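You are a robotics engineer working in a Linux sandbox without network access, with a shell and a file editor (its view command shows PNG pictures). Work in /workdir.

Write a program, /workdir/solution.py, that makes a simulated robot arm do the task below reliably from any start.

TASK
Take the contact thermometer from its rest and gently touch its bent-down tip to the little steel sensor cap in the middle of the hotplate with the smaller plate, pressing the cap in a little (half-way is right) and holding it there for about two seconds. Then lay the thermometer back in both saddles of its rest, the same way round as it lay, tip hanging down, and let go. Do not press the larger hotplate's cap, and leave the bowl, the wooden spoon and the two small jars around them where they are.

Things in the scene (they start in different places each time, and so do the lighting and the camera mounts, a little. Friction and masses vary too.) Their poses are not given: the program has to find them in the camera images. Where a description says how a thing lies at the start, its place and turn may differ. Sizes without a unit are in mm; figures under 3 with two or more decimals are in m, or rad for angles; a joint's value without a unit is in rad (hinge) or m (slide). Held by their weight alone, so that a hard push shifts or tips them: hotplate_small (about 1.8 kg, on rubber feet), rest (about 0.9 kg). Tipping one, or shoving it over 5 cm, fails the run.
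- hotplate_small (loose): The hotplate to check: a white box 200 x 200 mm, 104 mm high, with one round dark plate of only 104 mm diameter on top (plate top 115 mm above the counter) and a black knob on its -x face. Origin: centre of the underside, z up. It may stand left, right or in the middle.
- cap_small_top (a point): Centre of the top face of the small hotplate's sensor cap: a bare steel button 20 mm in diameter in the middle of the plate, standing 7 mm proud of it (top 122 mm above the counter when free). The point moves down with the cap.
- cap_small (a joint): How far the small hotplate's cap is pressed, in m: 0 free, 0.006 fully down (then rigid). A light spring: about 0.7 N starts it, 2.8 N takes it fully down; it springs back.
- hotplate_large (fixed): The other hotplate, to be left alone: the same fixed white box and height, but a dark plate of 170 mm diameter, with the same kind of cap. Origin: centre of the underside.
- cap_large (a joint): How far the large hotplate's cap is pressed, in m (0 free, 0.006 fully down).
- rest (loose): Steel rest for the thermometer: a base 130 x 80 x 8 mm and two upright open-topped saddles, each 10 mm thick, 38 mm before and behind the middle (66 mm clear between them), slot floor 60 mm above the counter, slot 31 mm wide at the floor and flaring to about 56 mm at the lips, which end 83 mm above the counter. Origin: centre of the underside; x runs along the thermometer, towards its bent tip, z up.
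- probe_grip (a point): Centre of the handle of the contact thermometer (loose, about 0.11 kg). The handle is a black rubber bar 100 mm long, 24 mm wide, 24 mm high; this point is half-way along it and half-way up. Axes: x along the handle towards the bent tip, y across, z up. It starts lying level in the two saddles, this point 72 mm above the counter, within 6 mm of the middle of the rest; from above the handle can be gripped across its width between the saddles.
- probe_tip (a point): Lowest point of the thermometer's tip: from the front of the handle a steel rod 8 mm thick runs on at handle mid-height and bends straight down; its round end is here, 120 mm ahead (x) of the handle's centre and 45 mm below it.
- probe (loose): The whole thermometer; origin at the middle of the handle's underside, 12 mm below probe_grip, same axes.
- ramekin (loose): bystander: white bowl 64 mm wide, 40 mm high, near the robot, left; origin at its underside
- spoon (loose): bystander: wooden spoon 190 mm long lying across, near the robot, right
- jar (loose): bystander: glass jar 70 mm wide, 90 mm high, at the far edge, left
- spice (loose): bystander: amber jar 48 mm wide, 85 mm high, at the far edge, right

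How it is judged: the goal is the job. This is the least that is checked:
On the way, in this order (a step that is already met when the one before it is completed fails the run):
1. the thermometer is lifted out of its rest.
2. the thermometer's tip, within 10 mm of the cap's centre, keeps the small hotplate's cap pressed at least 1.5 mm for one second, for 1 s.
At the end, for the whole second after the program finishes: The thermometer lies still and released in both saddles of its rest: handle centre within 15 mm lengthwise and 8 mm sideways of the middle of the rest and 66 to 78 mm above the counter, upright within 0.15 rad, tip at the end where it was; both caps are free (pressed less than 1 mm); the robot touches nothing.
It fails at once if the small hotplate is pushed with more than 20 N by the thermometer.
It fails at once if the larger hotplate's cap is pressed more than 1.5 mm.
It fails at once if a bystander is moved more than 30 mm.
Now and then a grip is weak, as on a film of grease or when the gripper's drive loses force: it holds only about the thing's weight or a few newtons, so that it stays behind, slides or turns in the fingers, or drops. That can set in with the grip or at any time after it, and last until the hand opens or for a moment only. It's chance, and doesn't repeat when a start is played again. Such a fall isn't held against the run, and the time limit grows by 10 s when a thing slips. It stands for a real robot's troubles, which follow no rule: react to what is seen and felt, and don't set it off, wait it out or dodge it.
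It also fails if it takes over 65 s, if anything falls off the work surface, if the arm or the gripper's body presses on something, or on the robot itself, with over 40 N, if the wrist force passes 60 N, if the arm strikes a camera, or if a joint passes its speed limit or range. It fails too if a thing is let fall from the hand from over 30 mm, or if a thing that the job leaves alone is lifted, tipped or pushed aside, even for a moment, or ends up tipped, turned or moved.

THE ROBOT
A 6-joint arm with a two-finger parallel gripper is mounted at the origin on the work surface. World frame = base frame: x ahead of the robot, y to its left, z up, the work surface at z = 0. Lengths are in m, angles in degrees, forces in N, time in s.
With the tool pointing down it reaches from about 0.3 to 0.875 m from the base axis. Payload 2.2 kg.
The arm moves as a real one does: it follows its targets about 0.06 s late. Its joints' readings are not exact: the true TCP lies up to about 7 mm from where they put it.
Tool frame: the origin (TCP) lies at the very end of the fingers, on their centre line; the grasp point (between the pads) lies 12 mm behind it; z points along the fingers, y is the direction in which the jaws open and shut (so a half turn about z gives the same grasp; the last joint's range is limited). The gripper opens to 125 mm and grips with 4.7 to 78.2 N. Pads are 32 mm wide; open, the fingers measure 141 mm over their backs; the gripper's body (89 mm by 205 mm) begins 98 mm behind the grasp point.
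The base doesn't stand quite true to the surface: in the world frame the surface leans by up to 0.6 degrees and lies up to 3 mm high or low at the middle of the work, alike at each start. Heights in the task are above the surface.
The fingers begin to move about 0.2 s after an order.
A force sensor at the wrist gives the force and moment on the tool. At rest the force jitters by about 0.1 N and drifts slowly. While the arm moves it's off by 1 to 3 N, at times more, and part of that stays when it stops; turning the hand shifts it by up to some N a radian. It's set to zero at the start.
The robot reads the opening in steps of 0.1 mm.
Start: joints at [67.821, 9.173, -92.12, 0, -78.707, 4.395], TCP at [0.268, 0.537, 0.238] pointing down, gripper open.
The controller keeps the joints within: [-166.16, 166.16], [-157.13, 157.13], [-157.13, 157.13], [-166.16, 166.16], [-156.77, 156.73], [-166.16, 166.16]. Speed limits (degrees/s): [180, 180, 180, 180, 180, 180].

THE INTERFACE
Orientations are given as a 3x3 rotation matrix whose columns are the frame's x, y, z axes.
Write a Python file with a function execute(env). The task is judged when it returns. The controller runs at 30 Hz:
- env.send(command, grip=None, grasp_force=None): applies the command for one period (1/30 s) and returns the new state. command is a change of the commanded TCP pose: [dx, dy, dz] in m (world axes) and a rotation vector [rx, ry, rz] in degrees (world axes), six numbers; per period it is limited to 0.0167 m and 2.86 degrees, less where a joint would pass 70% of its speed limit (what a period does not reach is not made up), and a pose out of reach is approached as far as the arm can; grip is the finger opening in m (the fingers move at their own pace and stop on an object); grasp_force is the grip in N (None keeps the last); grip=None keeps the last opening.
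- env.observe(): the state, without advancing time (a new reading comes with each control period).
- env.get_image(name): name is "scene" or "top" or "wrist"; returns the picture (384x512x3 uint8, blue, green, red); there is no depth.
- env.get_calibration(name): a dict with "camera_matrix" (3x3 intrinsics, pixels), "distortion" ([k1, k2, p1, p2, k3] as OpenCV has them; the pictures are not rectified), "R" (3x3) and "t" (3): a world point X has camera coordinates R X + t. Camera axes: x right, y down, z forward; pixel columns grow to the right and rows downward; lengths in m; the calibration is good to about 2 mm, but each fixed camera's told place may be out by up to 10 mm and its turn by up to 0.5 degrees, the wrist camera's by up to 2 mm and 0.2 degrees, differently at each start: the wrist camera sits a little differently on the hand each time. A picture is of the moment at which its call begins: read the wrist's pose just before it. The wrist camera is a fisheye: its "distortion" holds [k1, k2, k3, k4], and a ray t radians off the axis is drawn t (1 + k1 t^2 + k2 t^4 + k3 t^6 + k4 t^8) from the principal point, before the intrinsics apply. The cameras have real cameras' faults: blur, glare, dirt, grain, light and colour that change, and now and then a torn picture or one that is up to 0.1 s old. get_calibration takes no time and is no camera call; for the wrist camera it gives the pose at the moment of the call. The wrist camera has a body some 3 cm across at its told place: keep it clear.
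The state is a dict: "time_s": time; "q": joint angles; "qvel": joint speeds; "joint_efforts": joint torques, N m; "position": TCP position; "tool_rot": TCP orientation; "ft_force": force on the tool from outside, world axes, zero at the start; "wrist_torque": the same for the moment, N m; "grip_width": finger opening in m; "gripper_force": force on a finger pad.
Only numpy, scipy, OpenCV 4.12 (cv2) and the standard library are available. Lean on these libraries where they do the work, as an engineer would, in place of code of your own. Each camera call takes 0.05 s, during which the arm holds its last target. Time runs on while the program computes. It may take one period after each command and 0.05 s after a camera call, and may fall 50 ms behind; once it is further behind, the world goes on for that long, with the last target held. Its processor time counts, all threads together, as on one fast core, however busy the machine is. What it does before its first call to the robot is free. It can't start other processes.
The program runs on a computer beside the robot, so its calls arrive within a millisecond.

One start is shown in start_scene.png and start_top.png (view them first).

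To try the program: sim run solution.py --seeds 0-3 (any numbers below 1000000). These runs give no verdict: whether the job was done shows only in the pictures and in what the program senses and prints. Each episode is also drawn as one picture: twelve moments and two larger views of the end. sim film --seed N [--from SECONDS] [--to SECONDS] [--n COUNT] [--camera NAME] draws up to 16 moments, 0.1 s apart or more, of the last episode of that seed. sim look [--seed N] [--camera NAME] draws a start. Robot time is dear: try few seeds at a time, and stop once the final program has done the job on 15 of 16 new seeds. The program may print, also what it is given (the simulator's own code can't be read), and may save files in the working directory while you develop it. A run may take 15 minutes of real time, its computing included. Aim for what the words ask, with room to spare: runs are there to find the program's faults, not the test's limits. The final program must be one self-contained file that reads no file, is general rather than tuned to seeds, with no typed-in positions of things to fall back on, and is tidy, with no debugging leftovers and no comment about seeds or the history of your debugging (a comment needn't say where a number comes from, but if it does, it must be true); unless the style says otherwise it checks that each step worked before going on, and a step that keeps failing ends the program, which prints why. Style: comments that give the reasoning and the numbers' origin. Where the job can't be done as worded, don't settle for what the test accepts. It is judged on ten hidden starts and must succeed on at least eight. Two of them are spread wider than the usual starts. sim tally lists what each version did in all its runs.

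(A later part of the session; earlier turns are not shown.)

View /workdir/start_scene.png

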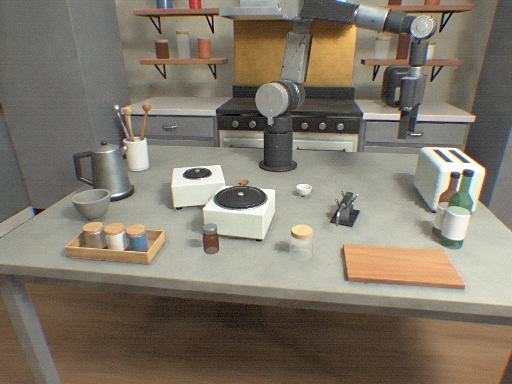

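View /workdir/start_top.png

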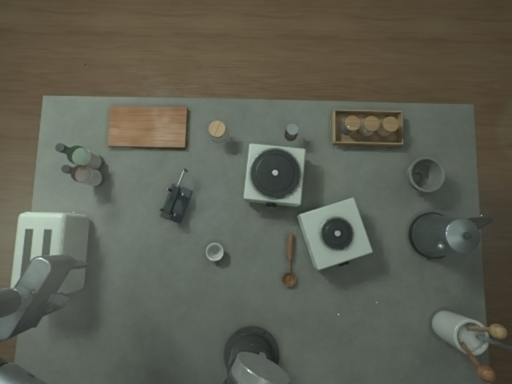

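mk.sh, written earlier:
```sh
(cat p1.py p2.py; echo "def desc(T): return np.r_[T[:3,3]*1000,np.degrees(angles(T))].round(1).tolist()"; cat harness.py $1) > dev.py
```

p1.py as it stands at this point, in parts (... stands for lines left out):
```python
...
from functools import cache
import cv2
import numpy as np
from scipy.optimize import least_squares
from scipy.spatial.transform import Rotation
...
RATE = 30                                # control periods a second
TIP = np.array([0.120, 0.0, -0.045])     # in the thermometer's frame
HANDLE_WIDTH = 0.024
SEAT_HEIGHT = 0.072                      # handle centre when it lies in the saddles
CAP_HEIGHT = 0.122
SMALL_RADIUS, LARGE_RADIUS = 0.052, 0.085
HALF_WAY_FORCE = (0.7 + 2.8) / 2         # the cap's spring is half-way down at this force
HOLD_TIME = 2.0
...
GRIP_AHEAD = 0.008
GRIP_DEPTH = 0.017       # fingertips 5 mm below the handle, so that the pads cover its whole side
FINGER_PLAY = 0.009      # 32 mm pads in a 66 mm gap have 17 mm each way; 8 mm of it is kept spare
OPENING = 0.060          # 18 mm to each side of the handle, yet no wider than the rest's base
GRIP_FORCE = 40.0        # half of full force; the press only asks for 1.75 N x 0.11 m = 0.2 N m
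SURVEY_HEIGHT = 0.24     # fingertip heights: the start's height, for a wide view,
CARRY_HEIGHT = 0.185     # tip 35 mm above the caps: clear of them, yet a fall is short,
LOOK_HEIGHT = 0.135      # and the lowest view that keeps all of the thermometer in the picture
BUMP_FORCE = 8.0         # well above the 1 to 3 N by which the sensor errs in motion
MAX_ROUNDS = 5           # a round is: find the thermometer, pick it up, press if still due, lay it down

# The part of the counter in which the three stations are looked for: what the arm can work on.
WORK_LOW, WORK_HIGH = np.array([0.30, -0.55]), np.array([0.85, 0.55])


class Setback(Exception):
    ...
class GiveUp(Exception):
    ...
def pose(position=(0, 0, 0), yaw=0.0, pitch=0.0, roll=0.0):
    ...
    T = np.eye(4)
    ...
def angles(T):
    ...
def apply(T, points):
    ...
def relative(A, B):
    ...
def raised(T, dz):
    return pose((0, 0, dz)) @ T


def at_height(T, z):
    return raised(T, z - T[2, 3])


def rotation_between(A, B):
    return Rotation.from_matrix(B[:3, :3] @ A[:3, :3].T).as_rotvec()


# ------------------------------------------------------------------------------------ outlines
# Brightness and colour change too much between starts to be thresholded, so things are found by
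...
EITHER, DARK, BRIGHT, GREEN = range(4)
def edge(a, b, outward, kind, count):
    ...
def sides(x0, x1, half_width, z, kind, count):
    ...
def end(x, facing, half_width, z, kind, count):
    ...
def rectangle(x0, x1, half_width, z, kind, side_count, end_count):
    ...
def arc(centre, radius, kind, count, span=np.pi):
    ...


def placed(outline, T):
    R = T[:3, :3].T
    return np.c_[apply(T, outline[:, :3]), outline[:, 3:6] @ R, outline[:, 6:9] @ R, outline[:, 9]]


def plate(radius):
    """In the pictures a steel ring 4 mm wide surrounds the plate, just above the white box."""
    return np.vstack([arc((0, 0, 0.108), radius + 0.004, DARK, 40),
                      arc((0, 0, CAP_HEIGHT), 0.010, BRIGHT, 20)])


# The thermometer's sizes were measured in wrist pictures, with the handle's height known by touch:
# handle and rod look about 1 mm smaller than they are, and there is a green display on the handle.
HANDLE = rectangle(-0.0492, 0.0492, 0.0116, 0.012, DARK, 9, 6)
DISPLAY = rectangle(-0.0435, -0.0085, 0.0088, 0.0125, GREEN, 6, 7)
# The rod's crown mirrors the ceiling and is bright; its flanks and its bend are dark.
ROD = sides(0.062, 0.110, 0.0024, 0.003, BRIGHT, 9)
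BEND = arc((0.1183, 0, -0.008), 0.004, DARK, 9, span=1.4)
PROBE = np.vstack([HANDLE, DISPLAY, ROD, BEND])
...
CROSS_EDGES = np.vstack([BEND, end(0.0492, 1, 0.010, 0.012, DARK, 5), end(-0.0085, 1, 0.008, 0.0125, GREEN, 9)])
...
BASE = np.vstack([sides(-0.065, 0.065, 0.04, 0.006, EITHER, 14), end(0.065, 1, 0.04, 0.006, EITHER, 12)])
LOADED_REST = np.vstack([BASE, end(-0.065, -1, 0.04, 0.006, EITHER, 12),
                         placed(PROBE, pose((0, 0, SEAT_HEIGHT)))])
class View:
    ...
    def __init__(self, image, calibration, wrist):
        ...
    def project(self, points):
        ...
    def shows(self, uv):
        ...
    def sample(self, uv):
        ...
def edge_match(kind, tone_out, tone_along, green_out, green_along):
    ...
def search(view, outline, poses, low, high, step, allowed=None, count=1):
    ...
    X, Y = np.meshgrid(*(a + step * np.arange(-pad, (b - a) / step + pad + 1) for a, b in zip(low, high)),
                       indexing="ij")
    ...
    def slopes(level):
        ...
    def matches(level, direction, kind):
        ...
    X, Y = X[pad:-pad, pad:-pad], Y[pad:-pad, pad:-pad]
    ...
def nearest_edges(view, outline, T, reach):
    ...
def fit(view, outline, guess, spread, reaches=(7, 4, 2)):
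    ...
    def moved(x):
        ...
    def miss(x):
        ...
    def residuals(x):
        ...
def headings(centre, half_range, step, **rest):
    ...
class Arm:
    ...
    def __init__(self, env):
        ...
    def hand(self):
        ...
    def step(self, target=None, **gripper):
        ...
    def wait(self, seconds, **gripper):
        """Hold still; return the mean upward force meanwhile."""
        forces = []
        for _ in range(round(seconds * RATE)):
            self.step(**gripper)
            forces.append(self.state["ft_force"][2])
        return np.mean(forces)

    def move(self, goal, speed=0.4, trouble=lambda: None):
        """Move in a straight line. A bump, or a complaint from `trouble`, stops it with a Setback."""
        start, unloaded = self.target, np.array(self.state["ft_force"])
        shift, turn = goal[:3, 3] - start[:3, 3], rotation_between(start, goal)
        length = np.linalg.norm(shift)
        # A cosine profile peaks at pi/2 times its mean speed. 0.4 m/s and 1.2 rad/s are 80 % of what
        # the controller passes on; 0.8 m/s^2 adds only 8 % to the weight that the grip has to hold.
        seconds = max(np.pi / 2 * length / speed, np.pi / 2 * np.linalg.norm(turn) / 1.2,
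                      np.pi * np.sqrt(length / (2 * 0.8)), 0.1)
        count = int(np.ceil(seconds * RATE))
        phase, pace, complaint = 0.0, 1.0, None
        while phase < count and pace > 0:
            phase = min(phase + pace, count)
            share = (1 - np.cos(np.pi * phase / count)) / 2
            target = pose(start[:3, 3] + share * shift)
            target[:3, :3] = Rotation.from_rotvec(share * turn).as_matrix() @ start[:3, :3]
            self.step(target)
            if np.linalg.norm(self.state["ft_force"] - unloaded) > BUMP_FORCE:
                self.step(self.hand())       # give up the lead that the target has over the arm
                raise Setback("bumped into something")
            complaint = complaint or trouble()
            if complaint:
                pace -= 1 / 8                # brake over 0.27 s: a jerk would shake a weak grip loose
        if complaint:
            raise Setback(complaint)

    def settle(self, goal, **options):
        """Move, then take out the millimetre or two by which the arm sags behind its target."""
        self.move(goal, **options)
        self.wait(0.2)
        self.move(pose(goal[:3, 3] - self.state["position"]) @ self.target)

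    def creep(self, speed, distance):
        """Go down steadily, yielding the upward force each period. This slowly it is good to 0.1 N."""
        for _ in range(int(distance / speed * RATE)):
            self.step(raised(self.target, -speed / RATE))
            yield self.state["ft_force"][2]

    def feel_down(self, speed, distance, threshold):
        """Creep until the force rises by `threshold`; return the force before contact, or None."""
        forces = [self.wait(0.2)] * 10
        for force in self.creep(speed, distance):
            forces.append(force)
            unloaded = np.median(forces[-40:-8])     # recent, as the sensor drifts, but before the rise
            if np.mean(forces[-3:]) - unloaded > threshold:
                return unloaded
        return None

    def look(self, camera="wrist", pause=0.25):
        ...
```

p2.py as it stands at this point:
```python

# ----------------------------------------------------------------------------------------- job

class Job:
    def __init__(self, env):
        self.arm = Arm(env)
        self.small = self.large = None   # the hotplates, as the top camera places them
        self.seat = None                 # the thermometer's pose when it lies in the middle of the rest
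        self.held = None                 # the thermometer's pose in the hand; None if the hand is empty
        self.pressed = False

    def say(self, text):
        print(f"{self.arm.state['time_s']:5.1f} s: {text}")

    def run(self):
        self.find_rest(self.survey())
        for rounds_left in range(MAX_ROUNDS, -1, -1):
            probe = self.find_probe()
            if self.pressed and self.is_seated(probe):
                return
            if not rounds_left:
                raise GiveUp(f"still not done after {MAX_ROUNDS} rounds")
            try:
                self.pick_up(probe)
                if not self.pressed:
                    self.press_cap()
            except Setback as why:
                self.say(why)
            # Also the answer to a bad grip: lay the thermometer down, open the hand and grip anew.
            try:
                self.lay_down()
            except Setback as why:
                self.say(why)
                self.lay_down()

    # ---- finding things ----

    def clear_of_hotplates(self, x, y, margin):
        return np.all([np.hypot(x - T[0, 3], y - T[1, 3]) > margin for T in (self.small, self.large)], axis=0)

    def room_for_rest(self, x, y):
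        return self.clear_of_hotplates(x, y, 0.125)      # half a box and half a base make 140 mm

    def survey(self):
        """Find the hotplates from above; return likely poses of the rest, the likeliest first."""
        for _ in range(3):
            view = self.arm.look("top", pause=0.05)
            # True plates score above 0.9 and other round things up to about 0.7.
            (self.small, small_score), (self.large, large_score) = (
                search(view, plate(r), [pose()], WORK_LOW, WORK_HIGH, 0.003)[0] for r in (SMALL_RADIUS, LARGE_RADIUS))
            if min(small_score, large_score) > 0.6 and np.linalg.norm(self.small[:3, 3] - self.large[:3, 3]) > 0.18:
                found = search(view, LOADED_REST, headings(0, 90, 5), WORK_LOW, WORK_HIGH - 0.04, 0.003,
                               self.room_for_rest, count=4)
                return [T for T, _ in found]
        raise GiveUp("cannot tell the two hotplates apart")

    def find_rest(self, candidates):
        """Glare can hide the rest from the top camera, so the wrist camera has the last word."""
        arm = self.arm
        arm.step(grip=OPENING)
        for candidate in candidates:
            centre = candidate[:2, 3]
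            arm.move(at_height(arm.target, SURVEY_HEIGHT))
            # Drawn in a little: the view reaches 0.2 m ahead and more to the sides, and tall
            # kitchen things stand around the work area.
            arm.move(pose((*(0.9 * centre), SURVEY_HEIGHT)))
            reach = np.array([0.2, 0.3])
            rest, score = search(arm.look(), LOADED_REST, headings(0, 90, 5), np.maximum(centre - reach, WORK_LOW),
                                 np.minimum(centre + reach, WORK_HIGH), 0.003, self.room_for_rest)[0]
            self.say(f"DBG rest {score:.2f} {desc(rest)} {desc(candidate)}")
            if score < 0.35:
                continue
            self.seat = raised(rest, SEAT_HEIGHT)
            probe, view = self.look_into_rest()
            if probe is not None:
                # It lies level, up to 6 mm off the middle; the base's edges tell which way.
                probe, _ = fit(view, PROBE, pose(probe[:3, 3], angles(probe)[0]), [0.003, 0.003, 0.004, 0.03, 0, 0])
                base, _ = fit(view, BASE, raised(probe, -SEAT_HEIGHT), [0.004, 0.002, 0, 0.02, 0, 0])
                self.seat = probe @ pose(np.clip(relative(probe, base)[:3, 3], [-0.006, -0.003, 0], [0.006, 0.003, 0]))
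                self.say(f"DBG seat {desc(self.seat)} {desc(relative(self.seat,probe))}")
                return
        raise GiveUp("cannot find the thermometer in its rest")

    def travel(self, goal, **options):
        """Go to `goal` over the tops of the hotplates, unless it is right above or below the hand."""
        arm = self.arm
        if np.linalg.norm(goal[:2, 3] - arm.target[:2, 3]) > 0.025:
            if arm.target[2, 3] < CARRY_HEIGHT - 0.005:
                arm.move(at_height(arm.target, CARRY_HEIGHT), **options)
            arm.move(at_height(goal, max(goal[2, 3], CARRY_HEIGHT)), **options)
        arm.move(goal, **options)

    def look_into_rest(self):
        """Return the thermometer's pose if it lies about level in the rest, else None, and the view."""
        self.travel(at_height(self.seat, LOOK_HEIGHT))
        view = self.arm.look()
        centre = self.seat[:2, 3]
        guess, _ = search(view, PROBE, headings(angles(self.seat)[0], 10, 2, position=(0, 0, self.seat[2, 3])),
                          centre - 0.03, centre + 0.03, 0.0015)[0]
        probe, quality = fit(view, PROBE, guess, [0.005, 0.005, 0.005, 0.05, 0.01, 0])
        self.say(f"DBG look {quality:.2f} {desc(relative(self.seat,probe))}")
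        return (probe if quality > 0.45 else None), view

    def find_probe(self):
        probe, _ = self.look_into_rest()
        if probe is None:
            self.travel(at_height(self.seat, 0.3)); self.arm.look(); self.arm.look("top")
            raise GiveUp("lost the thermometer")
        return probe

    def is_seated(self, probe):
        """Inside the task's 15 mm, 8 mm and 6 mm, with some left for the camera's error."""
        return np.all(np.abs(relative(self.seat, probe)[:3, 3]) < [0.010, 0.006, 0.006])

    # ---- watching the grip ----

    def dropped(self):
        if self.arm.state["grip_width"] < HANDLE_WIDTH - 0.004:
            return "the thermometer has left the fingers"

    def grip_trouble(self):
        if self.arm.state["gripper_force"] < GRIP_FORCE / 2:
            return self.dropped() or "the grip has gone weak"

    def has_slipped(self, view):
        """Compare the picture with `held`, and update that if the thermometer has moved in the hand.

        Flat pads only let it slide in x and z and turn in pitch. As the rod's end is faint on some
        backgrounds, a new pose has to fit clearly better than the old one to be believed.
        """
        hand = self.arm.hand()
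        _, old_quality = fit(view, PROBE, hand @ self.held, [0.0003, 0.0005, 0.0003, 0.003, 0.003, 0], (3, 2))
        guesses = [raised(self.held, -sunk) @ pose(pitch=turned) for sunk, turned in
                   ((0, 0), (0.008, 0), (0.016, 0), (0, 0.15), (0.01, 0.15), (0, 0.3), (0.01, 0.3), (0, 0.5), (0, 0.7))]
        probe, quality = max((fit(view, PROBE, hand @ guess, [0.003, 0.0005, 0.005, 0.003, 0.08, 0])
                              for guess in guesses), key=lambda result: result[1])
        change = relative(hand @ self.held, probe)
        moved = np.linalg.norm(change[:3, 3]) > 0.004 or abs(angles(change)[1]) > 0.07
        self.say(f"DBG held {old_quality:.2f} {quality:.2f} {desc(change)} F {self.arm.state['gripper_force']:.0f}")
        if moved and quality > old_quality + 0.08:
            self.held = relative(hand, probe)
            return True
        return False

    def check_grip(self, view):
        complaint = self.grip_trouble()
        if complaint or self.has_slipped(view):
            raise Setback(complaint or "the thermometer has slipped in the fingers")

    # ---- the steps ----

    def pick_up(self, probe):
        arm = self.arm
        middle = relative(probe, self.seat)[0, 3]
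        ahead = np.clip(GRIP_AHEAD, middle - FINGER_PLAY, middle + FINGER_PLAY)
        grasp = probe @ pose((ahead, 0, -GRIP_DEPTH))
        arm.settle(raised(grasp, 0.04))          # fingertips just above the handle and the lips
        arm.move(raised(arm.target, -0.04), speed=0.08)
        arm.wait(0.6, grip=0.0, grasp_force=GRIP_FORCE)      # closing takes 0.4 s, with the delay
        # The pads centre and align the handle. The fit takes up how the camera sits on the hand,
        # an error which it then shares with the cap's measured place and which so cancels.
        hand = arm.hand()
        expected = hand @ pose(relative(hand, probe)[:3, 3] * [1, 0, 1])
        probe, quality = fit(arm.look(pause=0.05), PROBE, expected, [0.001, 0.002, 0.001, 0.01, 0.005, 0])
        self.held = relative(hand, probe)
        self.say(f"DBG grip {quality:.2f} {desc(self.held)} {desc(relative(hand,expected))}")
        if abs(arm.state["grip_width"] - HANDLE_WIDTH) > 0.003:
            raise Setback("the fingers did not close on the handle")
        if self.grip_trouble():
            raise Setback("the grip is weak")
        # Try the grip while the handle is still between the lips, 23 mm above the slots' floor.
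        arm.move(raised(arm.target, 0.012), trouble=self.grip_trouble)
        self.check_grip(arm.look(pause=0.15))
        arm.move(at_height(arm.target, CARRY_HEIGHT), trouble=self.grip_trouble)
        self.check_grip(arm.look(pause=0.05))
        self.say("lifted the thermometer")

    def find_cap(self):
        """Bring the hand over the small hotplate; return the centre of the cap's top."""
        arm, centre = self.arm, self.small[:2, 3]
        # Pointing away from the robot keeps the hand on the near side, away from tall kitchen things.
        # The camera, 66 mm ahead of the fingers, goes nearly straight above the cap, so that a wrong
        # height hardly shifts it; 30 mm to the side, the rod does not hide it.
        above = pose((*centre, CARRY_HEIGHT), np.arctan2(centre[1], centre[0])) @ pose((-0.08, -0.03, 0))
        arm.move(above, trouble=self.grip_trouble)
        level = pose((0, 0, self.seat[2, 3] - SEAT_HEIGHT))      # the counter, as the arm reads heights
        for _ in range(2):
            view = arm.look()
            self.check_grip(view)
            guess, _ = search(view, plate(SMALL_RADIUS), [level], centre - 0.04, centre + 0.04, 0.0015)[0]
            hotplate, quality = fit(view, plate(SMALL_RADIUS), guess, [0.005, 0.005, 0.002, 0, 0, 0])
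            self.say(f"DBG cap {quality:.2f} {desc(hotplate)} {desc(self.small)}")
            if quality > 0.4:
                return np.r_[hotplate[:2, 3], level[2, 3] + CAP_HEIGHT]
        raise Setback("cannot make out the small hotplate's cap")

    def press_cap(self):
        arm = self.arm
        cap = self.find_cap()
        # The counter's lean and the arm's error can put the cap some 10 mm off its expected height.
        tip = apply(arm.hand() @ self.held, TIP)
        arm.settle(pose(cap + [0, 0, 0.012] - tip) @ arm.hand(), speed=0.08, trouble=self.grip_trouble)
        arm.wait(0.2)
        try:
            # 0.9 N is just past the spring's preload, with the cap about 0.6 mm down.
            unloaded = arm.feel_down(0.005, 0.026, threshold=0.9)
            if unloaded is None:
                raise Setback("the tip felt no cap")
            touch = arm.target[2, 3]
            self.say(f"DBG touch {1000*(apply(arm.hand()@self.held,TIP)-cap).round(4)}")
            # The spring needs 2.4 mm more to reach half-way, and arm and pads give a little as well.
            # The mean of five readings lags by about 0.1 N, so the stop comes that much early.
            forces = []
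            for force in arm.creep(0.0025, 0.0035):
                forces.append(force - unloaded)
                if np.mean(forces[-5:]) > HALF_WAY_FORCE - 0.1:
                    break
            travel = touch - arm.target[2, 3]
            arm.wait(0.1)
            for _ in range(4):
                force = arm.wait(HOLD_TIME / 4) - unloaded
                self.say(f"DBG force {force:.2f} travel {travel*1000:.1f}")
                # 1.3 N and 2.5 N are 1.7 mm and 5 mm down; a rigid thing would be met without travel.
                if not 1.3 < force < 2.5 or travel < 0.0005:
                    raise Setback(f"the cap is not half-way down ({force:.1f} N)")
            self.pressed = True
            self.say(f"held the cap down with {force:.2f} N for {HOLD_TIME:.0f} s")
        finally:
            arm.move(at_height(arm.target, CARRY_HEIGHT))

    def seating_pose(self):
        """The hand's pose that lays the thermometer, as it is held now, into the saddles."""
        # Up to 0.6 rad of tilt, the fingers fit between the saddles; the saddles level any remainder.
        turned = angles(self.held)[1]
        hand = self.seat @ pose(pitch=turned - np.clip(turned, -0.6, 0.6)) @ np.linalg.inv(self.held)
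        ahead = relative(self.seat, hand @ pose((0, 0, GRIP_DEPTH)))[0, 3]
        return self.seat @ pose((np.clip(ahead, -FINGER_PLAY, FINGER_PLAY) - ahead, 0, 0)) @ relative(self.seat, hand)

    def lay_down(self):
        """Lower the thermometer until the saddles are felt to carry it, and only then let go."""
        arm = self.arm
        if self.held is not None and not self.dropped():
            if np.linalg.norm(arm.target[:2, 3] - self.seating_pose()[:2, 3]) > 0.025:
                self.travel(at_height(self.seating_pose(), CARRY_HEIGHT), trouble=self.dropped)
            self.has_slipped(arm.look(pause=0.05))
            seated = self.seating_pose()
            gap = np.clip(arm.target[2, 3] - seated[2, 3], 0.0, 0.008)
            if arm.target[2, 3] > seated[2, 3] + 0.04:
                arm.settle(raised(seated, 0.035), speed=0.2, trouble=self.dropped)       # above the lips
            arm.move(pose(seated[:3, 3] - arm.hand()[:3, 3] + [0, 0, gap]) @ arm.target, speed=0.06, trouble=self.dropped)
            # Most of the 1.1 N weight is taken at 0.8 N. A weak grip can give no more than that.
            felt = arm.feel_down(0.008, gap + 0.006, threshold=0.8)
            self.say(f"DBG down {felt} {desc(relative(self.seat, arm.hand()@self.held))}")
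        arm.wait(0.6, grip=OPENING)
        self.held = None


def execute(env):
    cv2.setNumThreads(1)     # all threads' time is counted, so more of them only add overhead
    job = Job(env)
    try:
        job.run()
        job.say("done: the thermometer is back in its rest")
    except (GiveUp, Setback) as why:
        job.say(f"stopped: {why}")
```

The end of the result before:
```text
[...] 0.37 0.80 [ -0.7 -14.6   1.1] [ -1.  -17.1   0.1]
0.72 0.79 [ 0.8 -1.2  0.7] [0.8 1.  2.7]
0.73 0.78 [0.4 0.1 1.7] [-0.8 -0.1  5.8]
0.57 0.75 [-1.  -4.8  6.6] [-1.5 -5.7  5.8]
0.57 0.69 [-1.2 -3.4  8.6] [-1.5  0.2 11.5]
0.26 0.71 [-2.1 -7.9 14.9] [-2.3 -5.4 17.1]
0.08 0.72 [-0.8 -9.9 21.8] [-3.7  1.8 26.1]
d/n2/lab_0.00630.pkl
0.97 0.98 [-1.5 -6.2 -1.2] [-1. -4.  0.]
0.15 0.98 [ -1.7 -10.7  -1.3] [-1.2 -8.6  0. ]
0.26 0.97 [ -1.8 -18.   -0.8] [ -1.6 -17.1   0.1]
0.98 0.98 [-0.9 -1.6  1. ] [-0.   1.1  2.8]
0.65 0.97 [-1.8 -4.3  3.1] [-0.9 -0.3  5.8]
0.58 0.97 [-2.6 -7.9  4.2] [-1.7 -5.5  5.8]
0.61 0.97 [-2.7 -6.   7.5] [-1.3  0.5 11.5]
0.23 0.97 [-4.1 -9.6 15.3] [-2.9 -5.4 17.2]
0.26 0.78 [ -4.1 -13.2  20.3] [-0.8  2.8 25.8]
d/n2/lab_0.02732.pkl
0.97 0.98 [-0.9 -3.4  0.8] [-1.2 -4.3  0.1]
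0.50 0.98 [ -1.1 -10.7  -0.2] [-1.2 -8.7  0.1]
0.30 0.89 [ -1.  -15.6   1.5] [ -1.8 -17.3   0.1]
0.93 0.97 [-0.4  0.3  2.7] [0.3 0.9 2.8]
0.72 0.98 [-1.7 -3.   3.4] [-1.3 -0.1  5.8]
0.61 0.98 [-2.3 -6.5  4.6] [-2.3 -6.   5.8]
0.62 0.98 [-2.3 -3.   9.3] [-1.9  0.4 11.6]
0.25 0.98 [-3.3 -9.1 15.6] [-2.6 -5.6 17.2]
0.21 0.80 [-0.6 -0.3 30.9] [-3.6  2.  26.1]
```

```bash
cd /workdir; python3 - <<'E'
s=open('p1.py').read()
def rep(a,b):
    global s
    assert s.count(a)==1,a
    s=s.replace(a,b)
rep('''def plate(radius):
    """In the pictures a steel ring 4 mm wide surrounds the plate, just above the white box."""
    return np.vstack([arc((0, 0, 0.108), radius + 0.004, DARK, 40),
                      arc((0, 0, CAP_HEIGHT), 0.010, BRIGHT, 20)])


''','''CAP = arc((0, 0, CAP_HEIGHT), 0.010, BRIGHT, 20)
# In the pictures a steel ring some 4 mm wide surrounds each plate, just above the white box.
SMALL_PLATE, LARGE_PLATE = (np.vstack([arc((0, 0, 0.108), radius + 0.004, DARK, 40), CAP])
                            for radius in (SMALL_RADIUS, LARGE_RADIUS))
''')
a=s.index("    def move(self"); b=s.index("    def settle")
s=s[:a]+'''    def move(self, goal, speed=0.4, trouble=lambda: None):
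        """Move in a straight line. A bump, or a complaint from `trouble`, stops it with a Setback."""
        start, limit = self.target, np.linalg.norm(self.state["ft_force"]) + BUMP_FORCE
        shift, turn = goal[:3, 3] - start[:3, 3], rotation_between(start, goal)
        length, angle = np.linalg.norm(shift), np.linalg.norm(turn)
        # Durations of a cosine profile. 0.4 m/s and 1.2 rad/s are 80 % of what the controller passes
        # on; 0.8 m/s^2 (or 3 rad/s^2 at 0.25 m) adds only 8 % to the weight that the grip must hold.
        seconds = max(np.pi / 2 * length / speed, np.pi * np.sqrt(length / (2 * 0.8)),
                      np.pi / 2 * angle / 1.2, np.pi * np.sqrt(angle / (2 * 3.0)), 0.1)
        count = int(np.ceil(seconds * RATE))
        phase, pace, complaint = 0.0, 1.0, None
        while phase < count and pace > 0:
            phase = min(phase + pace, count)
            share = (1 - np.cos(np.pi * phase / count)) / 2
            target = pose(start[:3, 3] + share * shift)
            target[:3, :3] = Rotation.from_rotvec(share * turn).as_matrix() @ start[:3, :3]
            velocity = np.linalg.norm(target[:3, 3] - self.target[:3, 3]) * RATE
            self.step(target)
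            # At full speed one late command jolts the sensor by up to 9 N, hence the allowance.
            if np.linalg.norm(self.state["ft_force"]) > limit + 20 * velocity:
                self.step(pose(self.state["position"] - 0.003 * shift / (length + 1e-9) - target[:3, 3]) @ target)
                self.wait(0.2)               # backed off 3 mm from where the arm really was
                raise Setback("bumped into something")
            complaint = complaint or trouble()
            if complaint:
                pace -= 1 / 8                # brake over 0.27 s: a jerk would shake a weak grip loose
        if complaint:
            raise Setback(complaint)

'''+s[b:]
rep('''    def creep(self, speed, distance):''','''    def creep(self, speed, distance, trouble):''')
rep('''            self.step(raised(self.target, -speed / RATE))
''','''            self.step(raised(self.target, -speed / RATE))
            if complaint := trouble():
                raise Setback(complaint)
''')
rep("def feel_down(self, speed, distance, threshold):","def feel_down(self, speed, distance, threshold, trouble):")
rep("self.creep(speed, distance):","self.creep(speed, distance, trouble):")
rep('''        self.move(pose(goal[:3, 3] - self.state["position"]) @ self.target)''','''        self.move(pose(goal[:3, 3] - self.state["position"]) @ self.target, **options)''')
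rep("BUMP_FORCE = 8.0 ","BUMP_FORCE = 7.0 ")
open('p1.py','w').write(s)

s=open('p2.py').read()
rep('''search(view, plate(r), [pose()], WORK_LOW, WORK_HIGH, 0.003)[0] for r in (SMALL_RADIUS, LARGE_RADIUS))''','''search(view, plate, [pose()], WORK_LOW, WORK_HIGH, 0.003)[0] for plate in (SMALL_PLATE, LARGE_PLATE))''')
rep('''        self.pressed = False
''','''        self.let_go_at = None            # where the hand last had the thermometer
        self.pressed = False
''')
a=s.index("    def run(self"); b=s.index("    # ---- finding")
s=s[:a]+'''    def run(self):
        probe = self.find_rest(self.survey())
        for _ in range(MAX_ROUNDS):
            try:
                self.pick_up(probe)
                # Picked up from anywhere else it sits askew in the hand, so it goes to the rest first.
                if not self.pressed and self.is_seated(probe):
                    self.press_cap()
            except Setback as why:
                self.say(why)
            # Also the answer to a bad grip: lay the thermometer down, open the hand and grip anew.
            self.put_back()
            probe = self.look_into_rest()
            if probe is None:
                probe = self.find_fallen()
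            if self.pressed and self.is_seated(probe):
                return
        raise GiveUp(f"still not done after {MAX_ROUNDS} rounds")

'''+s[b:]
a=s.index("            probe, view = self.look_into_rest()"); b=s.index("    def is_seated")
s=s[:a]+'''            probe = self.look_into_rest()
            if probe is not None:
                # It lies level, up to 6 mm off the middle; the base's edges tell which way.
                probe = upright(probe)
                base, _ = fit(arm.look(pause=0.05), BASE, raised(probe, -SEAT_HEIGHT), [0.004, 0.002, 0, 0.02, 0, 0])
                offset = np.clip(relative(probe, base)[:3, 3], [-0.006, -0.003, 0], [0.006, 0.003, 0])
                self.seat = probe @ pose(offset)
                self.say(f"DBG seat {desc(self.seat)} {desc(relative(self.seat,probe))}")
                return probe
        raise GiveUp("cannot find the thermometer in its rest")

    def travel(self, goal, height=CARRY_HEIGHT, **options):
        """Go to `goal` over the tops of the hotplates, unless it is right above or below the hand."""
        arm = self.arm
        if np.linalg.norm(goal[:2, 3] - arm.target[:2, 3]) > 0.025:
            if arm.target[2, 3] < height - 0.005:
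                arm.move(at_height(arm.target, height), **options)
            arm.move(at_height(goal, max(goal[2, 3], height)), **options)
        if not np.allclose(arm.target, goal):
            arm.move(goal, **options)

    def look_into_rest(self):
        """Return the thermometer's pose if it lies about level in the rest, else None."""
        self.travel(at_height(self.seat, LOOK_HEIGHT))
        centre = self.seat[:2, 3]
        poses = headings(angles(self.seat)[0], 10, 2, position=(0, 0, self.seat[2, 3]))
        for _ in range(2):
            view = self.arm.look()
            guess, _ = search(view, PROBE, poses, centre - 0.03, centre + 0.03, 0.0015)[0]
            probe, quality = fit(view, PROBE, guess, [0.005, 0.005, 0.005, 0.05, 0.01, 0])
            self.say(f"DBG look {quality:.2f} {desc(relative(self.seat,probe))}")
            if quality > PROBE_SEEN:
                return probe
        return None

    def find_fallen(self):
        """Find a thermometer that has fallen and come to rest display up.

        On its side or back it would need a quarter turn of the hand about the handle, for which
        the gripper's body has no room above the counter.
        """
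        # On a flat surface it stands on its tip and its rear edge: nose up by atan(33 / 170), handle
        # centre 21 mm high. The surfaces are the counter and a box top; or it lies across the rest.
        stances = [(0.021, -0.19), (0.104 + 0.021, -0.19), (SEAT_HEIGHT + 0.006, 0.0)]
        counter = self.seat[2, 3] - SEAT_HEIGHT
        reach = np.array([0.2, 0.25])
        for centre in (self.let_go_at, (self.let_go_at + self.seat[:2, 3]) / 2):
            self.travel(pose((*centre, SURVEY_HEIGHT + 0.04), angles(self.arm.target)[0]))
            view = self.arm.look()
            # Headings beyond 120 degrees would take the last joint out of its range.
            bearing = np.arctan2(centre[1], centre[0])
            poses = [T for z, pitch in stances for T in headings(bearing, 120, 5, position=(0, 0, counter + z), pitch=pitch)]
            guess, score = search(view, PROBE, poses, centre - reach, centre + reach, 0.0025)[0]
            self.say(f"DBG fallen {score:.2f} {desc(guess)}")
            if score < 0.35:
                continue
            # The nearer view settles the height, which from afar is easily traded against position.
            probe, _ = fit(view, PROBE, guess, [0.01, 0.01, 0.015, 0.05, 0.05, 0])
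            self.travel(at_height(upright(probe), max(LOOK_HEIGHT, probe[2, 3] + 0.07)))
            probe, quality = fit(self.arm.look(), PROBE, probe, [0.005, 0.005, 0.01, 0.05, 0.05, 0.03], (12, 7, 4, 2))
            self.say(f"DBG near {quality:.2f} {desc(probe)}")
            if quality > PROBE_SEEN:
                self.say("found the fallen thermometer")
                return probe
        raise GiveUp("the thermometer has fallen and does not lie where and how it could be picked up")

'''+s[b:]
a=s.index("    def has_slipped"); b=s.index("    def check_grip")
s=s[:a]+'''    def has_slipped(self, view):
        """Compare the picture with `held`, and update that if the thermometer has moved in the hand.

        Flat pads only let it slide and turn in pitch. Changing light moves the edges by a pixel or
        two, so a new pose has to fit clearly better and move the tip noticeably to be believed.
        """
        hand = self.arm.hand()
        _, old_quality = fit(view, CROSS_EDGES, hand @ self.held, [0.0005, 0, 0.001, 0, 0.01, 0], (3, 2))
        guesses = [hand @ raised(self.held, -sunk) @ pose(pitch=turned)
                   for sunk in (0, 0.009, 0.018) for turned in np.arange(-0.1, 0.65, 0.1)]
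        probe, quality = max((fit(view, CROSS_EDGES, guess, [0.001, 0, 0.005, 0, 0.05, 0], (5, 2)) for guess in guesses),
                             key=lambda result: result[1])
        change = relative(hand @ self.held, probe)
        self.say(f"DBG held {old_quality:.2f} {quality:.2f} {desc(change)} F {self.arm.state['gripper_force']:.0f}")
        if quality > max(old_quality + 0.15, 0.55) and np.linalg.norm(apply(change, TIP) - TIP) > 0.005:
            self.held = relative(hand, probe)
            return True
        return False

'''+s[b:]
rep('''        if self.arm.state["grip_width"] < HANDLE_WIDTH - 0.004:
            return "the thermometer has left the fingers"
''','''        """Called every period while carrying, so it also keeps track of where a fall begins."""
        if self.arm.state["grip_width"] < HANDLE_WIDTH - 0.004:
            return "the thermometer has left the fingers"
        self.let_go_at = np.array(self.arm.state["position"][:2])
        return None
''')
rep('''        if self.arm.state["gripper_force"] < GRIP_FORCE / 2:
            return self.dropped() or "the grip has gone weak"
''','''        weak = self.arm.state["gripper_force"] < GRIP_FORCE / 2
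        return self.dropped() or ("the grip is weak" if weak else None)
''')
a=s.index("    def pick_up"); b=s.index("    def find_cap")
s=s[:a]+'''    def pick_up(self, probe):
        arm = self.arm
        self.let_go_at = probe[:2, 3]
        middle = relative(probe, self.seat)[:3, 3]
        if np.linalg.norm(middle) < 0.04:        # on the rest: the pads must pass between the saddles
            ahead, depth = np.clip(GRIP_AHEAD, middle[0] - FINGER_PLAY, middle[0] + FINGER_PLAY), GRIP_DEPTH
        else:                                    # fallen: keep off the surface and off things beside it
            ahead, depth = GRIP_AHEAD, 0.010
            arm.step(grip=HANDLE_WIDTH + 0.016)
        grasp = upright(probe) @ pose((ahead, 0, -depth))
        arm.settle(raised(grasp, 0.04))          # fingertips just above the handle and the lips
        arm.move(raised(arm.target, -0.04), speed=0.06)
        arm.wait(0.6, grip=0.0, grasp_force=GRIP_FORCE)      # closing takes 0.4 s, with the delay
        if abs(arm.state["grip_width"] - HANDLE_WIDTH) > 0.003:
            raise Setback("the fingers did not close on the handle")
        if complaint := self.grip_trouble():
            raise Setback(complaint)
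        # The pads centre and align the handle. The first fit takes up how the camera sits on the
        # hand, an error which it shares with the cap's measured place and which so cancels. The
        # second makes this picture the reference for has_slipped.
        view, hand = arm.look(pause=0.05), arm.hand()
        before = relative(hand, probe)
        probe = hand @ pose(before[:3, 3] * [1, 0, 1], pitch=angles(before)[1])
        probe, _ = fit(view, PROBE, probe, [0.001, 0.002, 0.001, 0.01, 0.005, 0])
        probe, quality = fit(view, CROSS_EDGES, probe, [0.001, 0, 0.002, 0, 0.015, 0], (4, 2))
        self.held = relative(hand, probe)
        self.say(f"DBG grip {quality:.2f} {desc(self.held)} {desc(before)}")
        # Try the grip while the handle is still between the lips, which end 23 mm above the slots' floor.
        arm.move(raised(arm.target, 0.014), trouble=self.grip_trouble)
        self.check_grip(arm.look(pause=0.15))
        arm.move(at_height(arm.target, max(CARRY_HEIGHT, arm.target[2, 3] + 0.04)), trouble=self.grip_trouble)
        self.check_grip(arm.look(pause=0.05))
        self.say("lifted the thermometer")

'''+s[b:]
rep('''            guess, _ = search(view, plate(SMALL_RADIUS), [level], centre - 0.04, centre + 0.04, 0.0015)[0]
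            hotplate, quality = fit(view, plate(SMALL_RADIUS), guess, [0.005, 0.005, 0.002, 0, 0, 0])
''','''            guess, _ = search(view, SMALL_PLATE, [level], centre - 0.04, centre + 0.04, 0.0015)[0]
            hotplate, quality = fit(view, SMALL_PLATE, guess, [0.005, 0.005, 0.002, 0, 0, 0])
''')
rep('''            if quality > 0.4:
                return np.r_''','''            if quality > 0.4:
                # The ring has two edges that the fit can mix up, so the cap's own edge finishes the job.
                hotplate, q = fit(view, CAP, at_height(hotplate, level[2, 3]), [0.002, 0.002, 0.005, 0, 0, 0], (4, 2))
                self.say(f"DBG cap2 {q:.2f} {desc(hotplate)}")
                return np.r_''')
rep("threshold=0.9)","0.9, self.grip_trouble)")
rep("arm.creep(0.0025, 0.0035)","arm.creep(0.0025, 0.0035, self.grip_trouble)")
a=s.index("    def lay_down"); b=s.index("def execute")
s=s[:a]+'''    def lay_down(self):
        """Lower the thermometer until the saddles are felt to carry it."""
        arm = self.arm
        self.has_slipped(arm.look(pause=0.05))
        if np.linalg.norm(arm.target[:2, 3] - self.seating_pose()[:2, 3]) > 0.025:
            droop = max(0.0, GRIP_DEPTH + TIP[2] - apply(self.held, TIP)[2])     # of a tip that has slipped
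            height = CARRY_HEIGHT + droop
            self.travel(at_height(self.seating_pose(), height), height, trouble=self.dropped)
            self.has_slipped(arm.look(pause=0.05))
        seated = self.seating_pose()
        gap = np.clip(arm.target[2, 3] - seated[2, 3], 0.0, 0.035)       # 35 mm is above the lips
        arm.settle(raised(seated, gap), speed=0.2, trouble=self.dropped)
        if gap > 0.02:
            if self.has_slipped(arm.look(pause=0.05)):
                raise Setback("the thermometer has slipped in the fingers")
            arm.move(raised(arm.target, 0.010 - gap), speed=0.06, trouble=self.dropped)
        # 0.8 N is most of its 1.1 N weight. No more is asked, as a weak grip could not push.
        felt = arm.feel_down(0.008, min(gap, 0.020) + 0.006, 0.8, self.dropped)
        self.say(f"DBG down {felt} {desc(relative(self.seat, arm.hand()@self.held))}")
        if felt is None:
            raise Setback("the saddles were not felt")

    def put_back(self):
        """Lay the thermometer down, if it is in the hand, and open the fingers."""
        for tries_left in (2, 1, 0):
            if self.held is None or self.dropped():
                break
            try:
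                self.lay_down()
                break
            except Setback as why:
                self.say(why)
                # Within 15 mm of its seat the saddles are around it, and it is safe to let go.
                if np.linalg.norm(relative(self.seat, self.arm.hand() @ self.held)[:3, 3]) < 0.015:
                    break
                if not tries_left and not self.dropped():
                    raise GiveUp("cannot get the thermometer into its rest") from why
        self.arm.wait(0.6, grip=OPENING)
        self.held = None


'''+s[b:]
open('p2.py','w').write(s)
s=open('p1.py').read()
rep('''def rotation_between''','''def upright(T):
    """The same place and heading, without pitch and roll."""
    return pose(T[:3, 3], angles(T)[0])


def rotation_between''')
rep('''MAX_ROUNDS = 5 ''','''PROBE_SEEN = 0.55        # share of the outline on edges; above 0.7 is usual, even in glare or gloom
MAX_ROUNDS = 5 ''')
open('p1.py','w').write(s)
E
cat > hook.py <<'E'
_say=Job.say
def _s(self,t):
    _say(self,t)
    if str(t).startswith('held the cap'): self.arm.env.get_image('wrist'); self.arm.env.shots[-1]['tag']='press'
Job.say=_s
E
sh mk.sh hook.py; sim run dev.py --seeds 8-19 > o1.txt; grep -E "^seed.*(ran|stop)|peaks|DBG (rest|look|cap|down|touch)|s: [a-z]|Trace|Error" o1.txt | grep -v lifted| cut -c1-150
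```

```text
seed 8: ran (27.36 s, 0.91 s of it while the program computed)
  peaks (forces smoothed over 0.04 s; joint_speed as a share of its limit): {'wrist_N': 5.62, 'joint_speed': 0.24}
      2.7 s: DBG rest 0.65 [496.0, 182.0, 0.0, 10.0, 0.0, 0.0] [507.0, 176.0, 0.0, 10.0, 0.0, 0.0]
      4.4 s: DBG look 0.87 [2.2, 0.4, -4.8, -0.5, 0.0, 0.0]
     10.8 s: DBG cap 0.69 [663.7, -23.8, -13.7, 0.0, 0.0, 0.0] [672.0, -34.0, 0.0, 0.0, 0.0, 0.0]
     10.8 s: DBG cap2 0.99 [663.5, -24.8, -2.1, 0.0, 0.0, 0.0]
     15.4 s: DBG touch [ 0.  -0.   0.6]
     18.4 s: held the cap down with 1.78 N for 2 s
     24.3 s: DBG down -0.6523553107577391 [0.2, 0.3, 0.5, 0.0, -0.0, -0.1]
     25.9 s: DBG look 0.88 [-0.1, 0.9, 0.8, -0.1, -0.2, 0.0]
     25.9 s: done: the thermometer is back in its rest
seed 9: ran (28.36 s, 0.88 s of it while the program computed)
  peaks (forces smoothed over 0.04 s; joint_speed as a share of its limit): {'wrist_N': 3.42, 'joint_speed': 0.26}
      3.1 s: DBG rest 0.56 [532.0, 53.0, 0.0, -25.0, 0.0, 0.0] [543.0, 56.0, 0.0, -25.0, 0.0, 0.0]
      5.0 s: DBG look 0.79 [0.6, -1.2, -2.7, 1.0, 0.0, -0.0]
     11.7 s: DBG cap 0.62 [578.9, -313.1, -5.7, 0.0, 0.0, 0.0] [588.0, -313.0, 0.0, 0.0, 0.0, 0.0]
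     11.7 s: DBG cap2 0.98 [576.9, -311.4, -2.9, 0.0, 0.0, 0.0]
     16.1 s: DBG touch [-0.  -0.2  0.7]
     19.2 s: held the cap down with 1.88 N for 2 s
     25.3 s: DBG down -1.247121736090303 [0.1, 0.3, 0.2, 0.0, -0.0, -0.1]
     26.9 s: DBG look 0.82 [-0.0, 0.4, 0.3, 0.2, -0.0, -0.0]
     26.9 s: done: the thermometer is back in its rest
seed 10: ran (27.97 s, 0.88 s of it while the program computed)
  peaks (forces smoothed over 0.04 s; joint_speed as a share of its limit): {'wrist_N': 3.45, 'joint_speed': 0.25}
      3.1 s: DBG rest 0.60 [559.0, 80.0, 0.0, -10.0, 0.0, 0.0] [564.0, 74.0, 0.0, -10.0, 0.0, 0.0]
      4.8 s: DBG look 0.90 [2.4, -3.7, -5.4, 1.7, -0.2, -0.0]
     11.6 s: DBG cap 0.88 [607.1, -272.7, 0.8, 0.0, 0.0, 0.0] [609.0, -280.0, 0.0, 0.0, 0.0, 0.0]
     11.6 s: DBG cap2 0.99 [606.9, -272.4, -3.6, 0.0, 0.0, 0.0]
     15.9 s: DBG touch [ 0.  -0.1  1.1]
     18.8 s: held the cap down with 1.80 N for 2 s
     24.9 s: DBG down -1.2306579094009855 [0.2, 0.2, 0.2, 0.0, -0.0, -0.1]
     26.5 s: DBG look 0.87 [-0.1, 0.6, -0.3, 0.0, -0.2, 0.0]
     26.5 s: done: the thermometer is back in its rest
seed 11: ran (27.85 s, 0.9 s of it while the program computed)
  peaks (forces smoothed over 0.04 s; joint_speed as a share of its limit): {'wrist_N': 3.21, 'joint_speed': 0.23}
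      2.5 s: DBG rest 0.75 [450.0, 323.0, 0.0, 20.0, 0.0, 0.0] [444.0, 323.0, 0.0, 20.0, 0.0, 0.0]
      4.3 s: DBG look 0.87 [-0.1, -1.2, -6.4, 0.7, 0.2, 0.0]
     11.0 s: DBG cap 0.64 [661.3, 56.2, -15.3, 0.0, 0.0, 0.0] [657.0, 53.0, 0.0, 0.0, 0.0, 0.0]
     11.0 s: DBG cap2 0.99 [660.3, 54.9, -3.8, 0.0, 0.0, 0.0]
     15.2 s: DBG touch [ 0.1 -0.1  1.4]
     18.2 s: held the cap down with 1.72 N for 2 s
     24.8 s: DBG down -0.8867464916029251 [0.4, 0.4, -1.2, 0.0, -0.0, -0.1]
     26.4 s: DBG look 0.88 [0.4, 0.5, 0.6, 0.2, 0.2, -0.0]
     26.4 s: done: the thermometer is back in its rest
seed 12: ran (27.14 s, 0.96 s of it while the program computed)
  peaks (forces smoothed over 0.04 s; joint_speed as a share of its limit): {'wrist_N': 5.83, 'joint_speed': 0.25}
      2.8 s: DBG rest 0.54 [453.0, 125.0, 0.0, 0.0, 0.0, 0.0] [459.0, 128.0, 0.0, 0.0, 0.0, 0.0]
      4.5 s: DBG look 0.69 [1.0, -6.0, -3.4, 2.9, -0.2, 0.0]
     11.2 s: DBG cap 0.66 [580.2, -240.4, -10.4, 0.0, 0.0, 0.0] [582.0, -238.0, 0.0, 0.0, 0.0, 0.0]
     11.2 s: DBG cap2 0.99 [579.8, -241.9, -0.8, 0.0, 0.0, 0.0]
     15.2 s: DBG touch [ 0.  -0.1  2.1]
     18.1 s: held the cap down with 1.94 N for 2 s
     24.1 s: DBG down -0.6622413941104964 [0.2, 0.0, 2.3, 0.1, -0.0, -0.2]
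     25.7 s: DBG look 0.77 [0.0, 1.8, -0.2, -0.6, -0.3, 0.0]
     25.7 s: done: the thermometer is back in its rest
seed 13: ran (2.16 s, 0.21 s of it while the program computed)
  peaks (forces smoothed over 0.04 s; joint_speed as a share of its limit): {'wrist_N': 0.15, 'joint_speed': 0.0}
      0.6 s: stopped: cannot tell the two hotplates apart
seed 14: ran (28.02 s, 0.97 s of it while the program computed)
  peaks (forces smoothed over 0.04 s; joint_speed as a share of its limit): {'wrist_N': 3.95, 'joint_speed': 0.25}
      3.1 s: DBG rest 0.73 [550.0, 62.0, 0.0, 15.0, 0.0, 0.0] [555.0, 68.0, 0.0, 15.0, 0.0, 0.0]
      4.9 s: DBG look 0.92 [0.3, -2.7, -4.5, 1.9, -0.3, 0.0]
     11.1 s: DBG cap 0.60 [485.3, 252.7, -9.7, 0.0, 0.0, 0.0] [489.0, 260.0, 0.0, 0.0, 0.0, 0.0]
     11.1 s: DBG cap2 0.99 [487.8, 252.2, -4.3, 0.0, 0.0, 0.0]
     16.0 s: DBG touch [ 0.   0.  -1.8]
     18.9 s: held the cap down with 1.75 N for 2 s
     25.0 s: DBG down -1.152651534796552 [0.3, 0.0, -0.6, 0.0, -0.0, -0.1]
     26.6 s: DBG look 0.89 [-0.1, 0.8, 0.5, -0.1, -0.3, 0.0]
     26.6 s: done: the thermometer is back in its rest
seed 15: ran (27.82 s, 0.87 s of it while the program computed)
  peaks (forces smoothed over 0.04 s; joint_speed as a share of its limit): {'wrist_N': 3.61, 'joint_speed': 0.23}
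      2.5 s: DBG rest 0.68 [514.0, 242.0, 0.0, 20.0, 0.0, 0.0] [513.0, 239.0, 0.0, 20.0, 0.0, 0.0]
      4.3 s: DBG look 0.88 [-0.3, -2.6, -3.8, 0.0, -0.1, 0.0]
     10.6 s: DBG cap 0.56 [631.7, 92.0, -12.6, 0.0, 0.0, 0.0] [639.0, 92.0, 0.0, 0.0, 0.0, 0.0]
     10.6 s: DBG cap2 0.99 [631.9, 91.1, -4.0, 0.0, 0.0, 0.0]
     15.4 s: DBG touch [ 0.1 -0.  -1.1]
     18.7 s: held the cap down with 1.87 N for 2 s
     24.8 s: DBG down -0.7415372080400953 [0.3, 0.1, -2.1, 0.0, -0.0, -0.1]
     26.4 s: DBG look 0.91 [-0.5, 1.2, 0.2, -0.3, -0.0, -0.0]
     26.4 s: done: the thermometer is back in its rest
seed 16: ran (28.53 s, 0.82 s of it while the program computed)
  peaks (forces smoothed over 0.04 s; joint_speed as a share of its limit): {'wrist_N': 3.53, 'joint_speed': 0.23}
      2.4 s: DBG rest 0.66 [565.0, 356.0, 0.0, 15.0, 0.0, 0.0] [567.0, 344.0, 0.0, 15.0, 0.0, 0.0]
      4.2 s: DBG look 0.84 [0.7, -3.9, -4.8, 2.7, 0.0, 0.0]
     11.4 s: DBG cap 0.77 [486.6, -95.3, -4.0, 0.0, 0.0, 0.0] [486.0, -106.0, 0.0, 0.0, 0.0, 0.0]
     11.4 s: DBG cap2 0.99 [488.0, -95.8, -2.1, 0.0, 0.0, 0.0]
     15.7 s: DBG touch [0.1 0.  1.6]
     18.8 s: held the cap down with 1.78 N for 2 s
     25.5 s: DBG down -1.081412272852201 [0.2, 0.0, -0.6, 0.0, -0.0, -0.1]
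     27.1 s: DBG look 0.89 [-0.2, 0.5, 0.2, -0.0, 0.1, 0.0]
     27.1 s: done: the thermometer is back in its rest
seed 17: ran (27.09 s, 0.88 s of it while the program computed)
  peaks (forces smoothed over 0.04 s; joint_speed as a share of its limit): {'wrist_N': 4.15, 'joint_speed': 0.23}
      2.6 s: DBG rest 0.57 [483.0, 203.0, 0.0, 10.0, 0.0, 0.0] [486.0, 215.0, 0.0, 5.0, 0.0, 0.0]
      4.3 s: DBG look 0.93 [12.8, 1.2, -4.4, -2.9, 0.1, 0.0]
     10.7 s: DBG cap 0.77 [635.2, -10.1, -5.2, 0.0, 0.0, 0.0] [630.0, -4.0, 0.0, 0.0, 0.0, 0.0]
     10.7 s: DBG cap2 1.00 [635.8, -9.3, 2.4, 0.0, 0.0, 0.0]
     15.1 s: DBG touch [ 0.1 -0.1  0.3]
     18.1 s: held the cap down with 1.92 N for 2 s
     24.0 s: DBG down -0.8519047193948242 [-0.1, 0.4, -0.3, 0.0, -0.0, -0.1]
     25.6 s: DBG look 0.93 [-0.8, 0.4, 0.0, 0.3, -0.1, 0.0]
     25.6 s: done: the thermometer is back in its rest
seed 18: ran (29.94 s, 0.82 s of it while the program computed)
  peaks (forces smoothed over 0.04 s; joint_speed as a share of its limit): {'wrist_N': 3.61, 'joint_speed': 0.33}
      4.5 s: DBG rest 0.57 [523.0, -373.0, 0.0, -10.0, 0.0, 0.0] [525.0, -373.0, 0.0, -10.0, 0.0, 0.0]
      6.3 s: DBG look 0.86 [0.6, -4.1, -2.1, 2.1, -0.1, 0.0]
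     13.0 s: DBG cap 0.91 [516.9, 21.7, 3.6, 0.0, 0.0, 0.0] [525.0, 23.0, 0.0, 0.0, 0.0, 0.0]
     13.0 s: DBG cap2 0.99 [516.8, 22.2, -1.2, 0.0, 0.0, 0.0]
     17.7 s: DBG touch [ 0.1  0.  -0.8]
     20.6 s: held the cap down with 1.76 N for 2 s
     26.9 s: DBG down -0.6825380272570811 [0.3, 0.1, 1.5, 0.0, -0.0, -0.1]
     28.5 s: DBG look 0.88 [0.6, -0.1, 1.1, 0.4, -0.0, 0.0]
     28.5 s: done: the thermometer is back in its rest
seed 19: ran (22.17 s, 0.64 s of it while the program computed)
  peaks (forces smoothed over 0.04 s; joint_speed as a share of its limit): {'wrist_N': 2.16, 'joint_speed': 0.33}
      4.5 s: DBG rest 0.37 [451.0, -280.0, 0.0, -15.0, 0.0, 0.0] [537.0, -301.0, 0.0, -15.0, 0.0, 0.0]
      6.3 s: DBG look 0.44 [-3.8, -2.8, -7.2, 5.3, 0.1, 0.0]
      6.7 s: DBG look 0.45 [15.7, -11.9, -0.0, -1.9, -0.0, 0.0]
      8.6 s: DBG rest 0.38 [453.0, -280.0, 0.0, -10.0, 0.0, 0.0] [468.0, -283.0, 0.0, -15.0, 0.0, 0.0]
     10.3 s: DBG look 0.44 [-1.3, -2.3, -2.6, -1.3, 0.1, 0.0]
     10.7 s: DBG look 0.44 [11.4, -2.8, -6.7, -3.3, -0.2, 0.0]
     13.4 s: DBG rest 0.39 [417.0, 134.0, 0.0, 90.0, 0.0, 0.0] [426.0, 41.0, 0.0, 10.0, 0.0, 0.0]
     16.5 s: DBG look 0.32 [5.1, -31.1, -1.4, 5.6, -0.1, -0.0]
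     16.9 s: DBG look 0.30 [-9.6, -18.2, -3.8, 1.5, 0.0, 0.0]
     20.7 s: DBG rest 0.34 [646.0, -529.0, 0.0, -20.0, 0.0, 0.0] [654.0, -517.0, 0.0, 5.0, 0.0, 0.0]
     20.7 s: stopped: cannot find the thermometer in its rest
```

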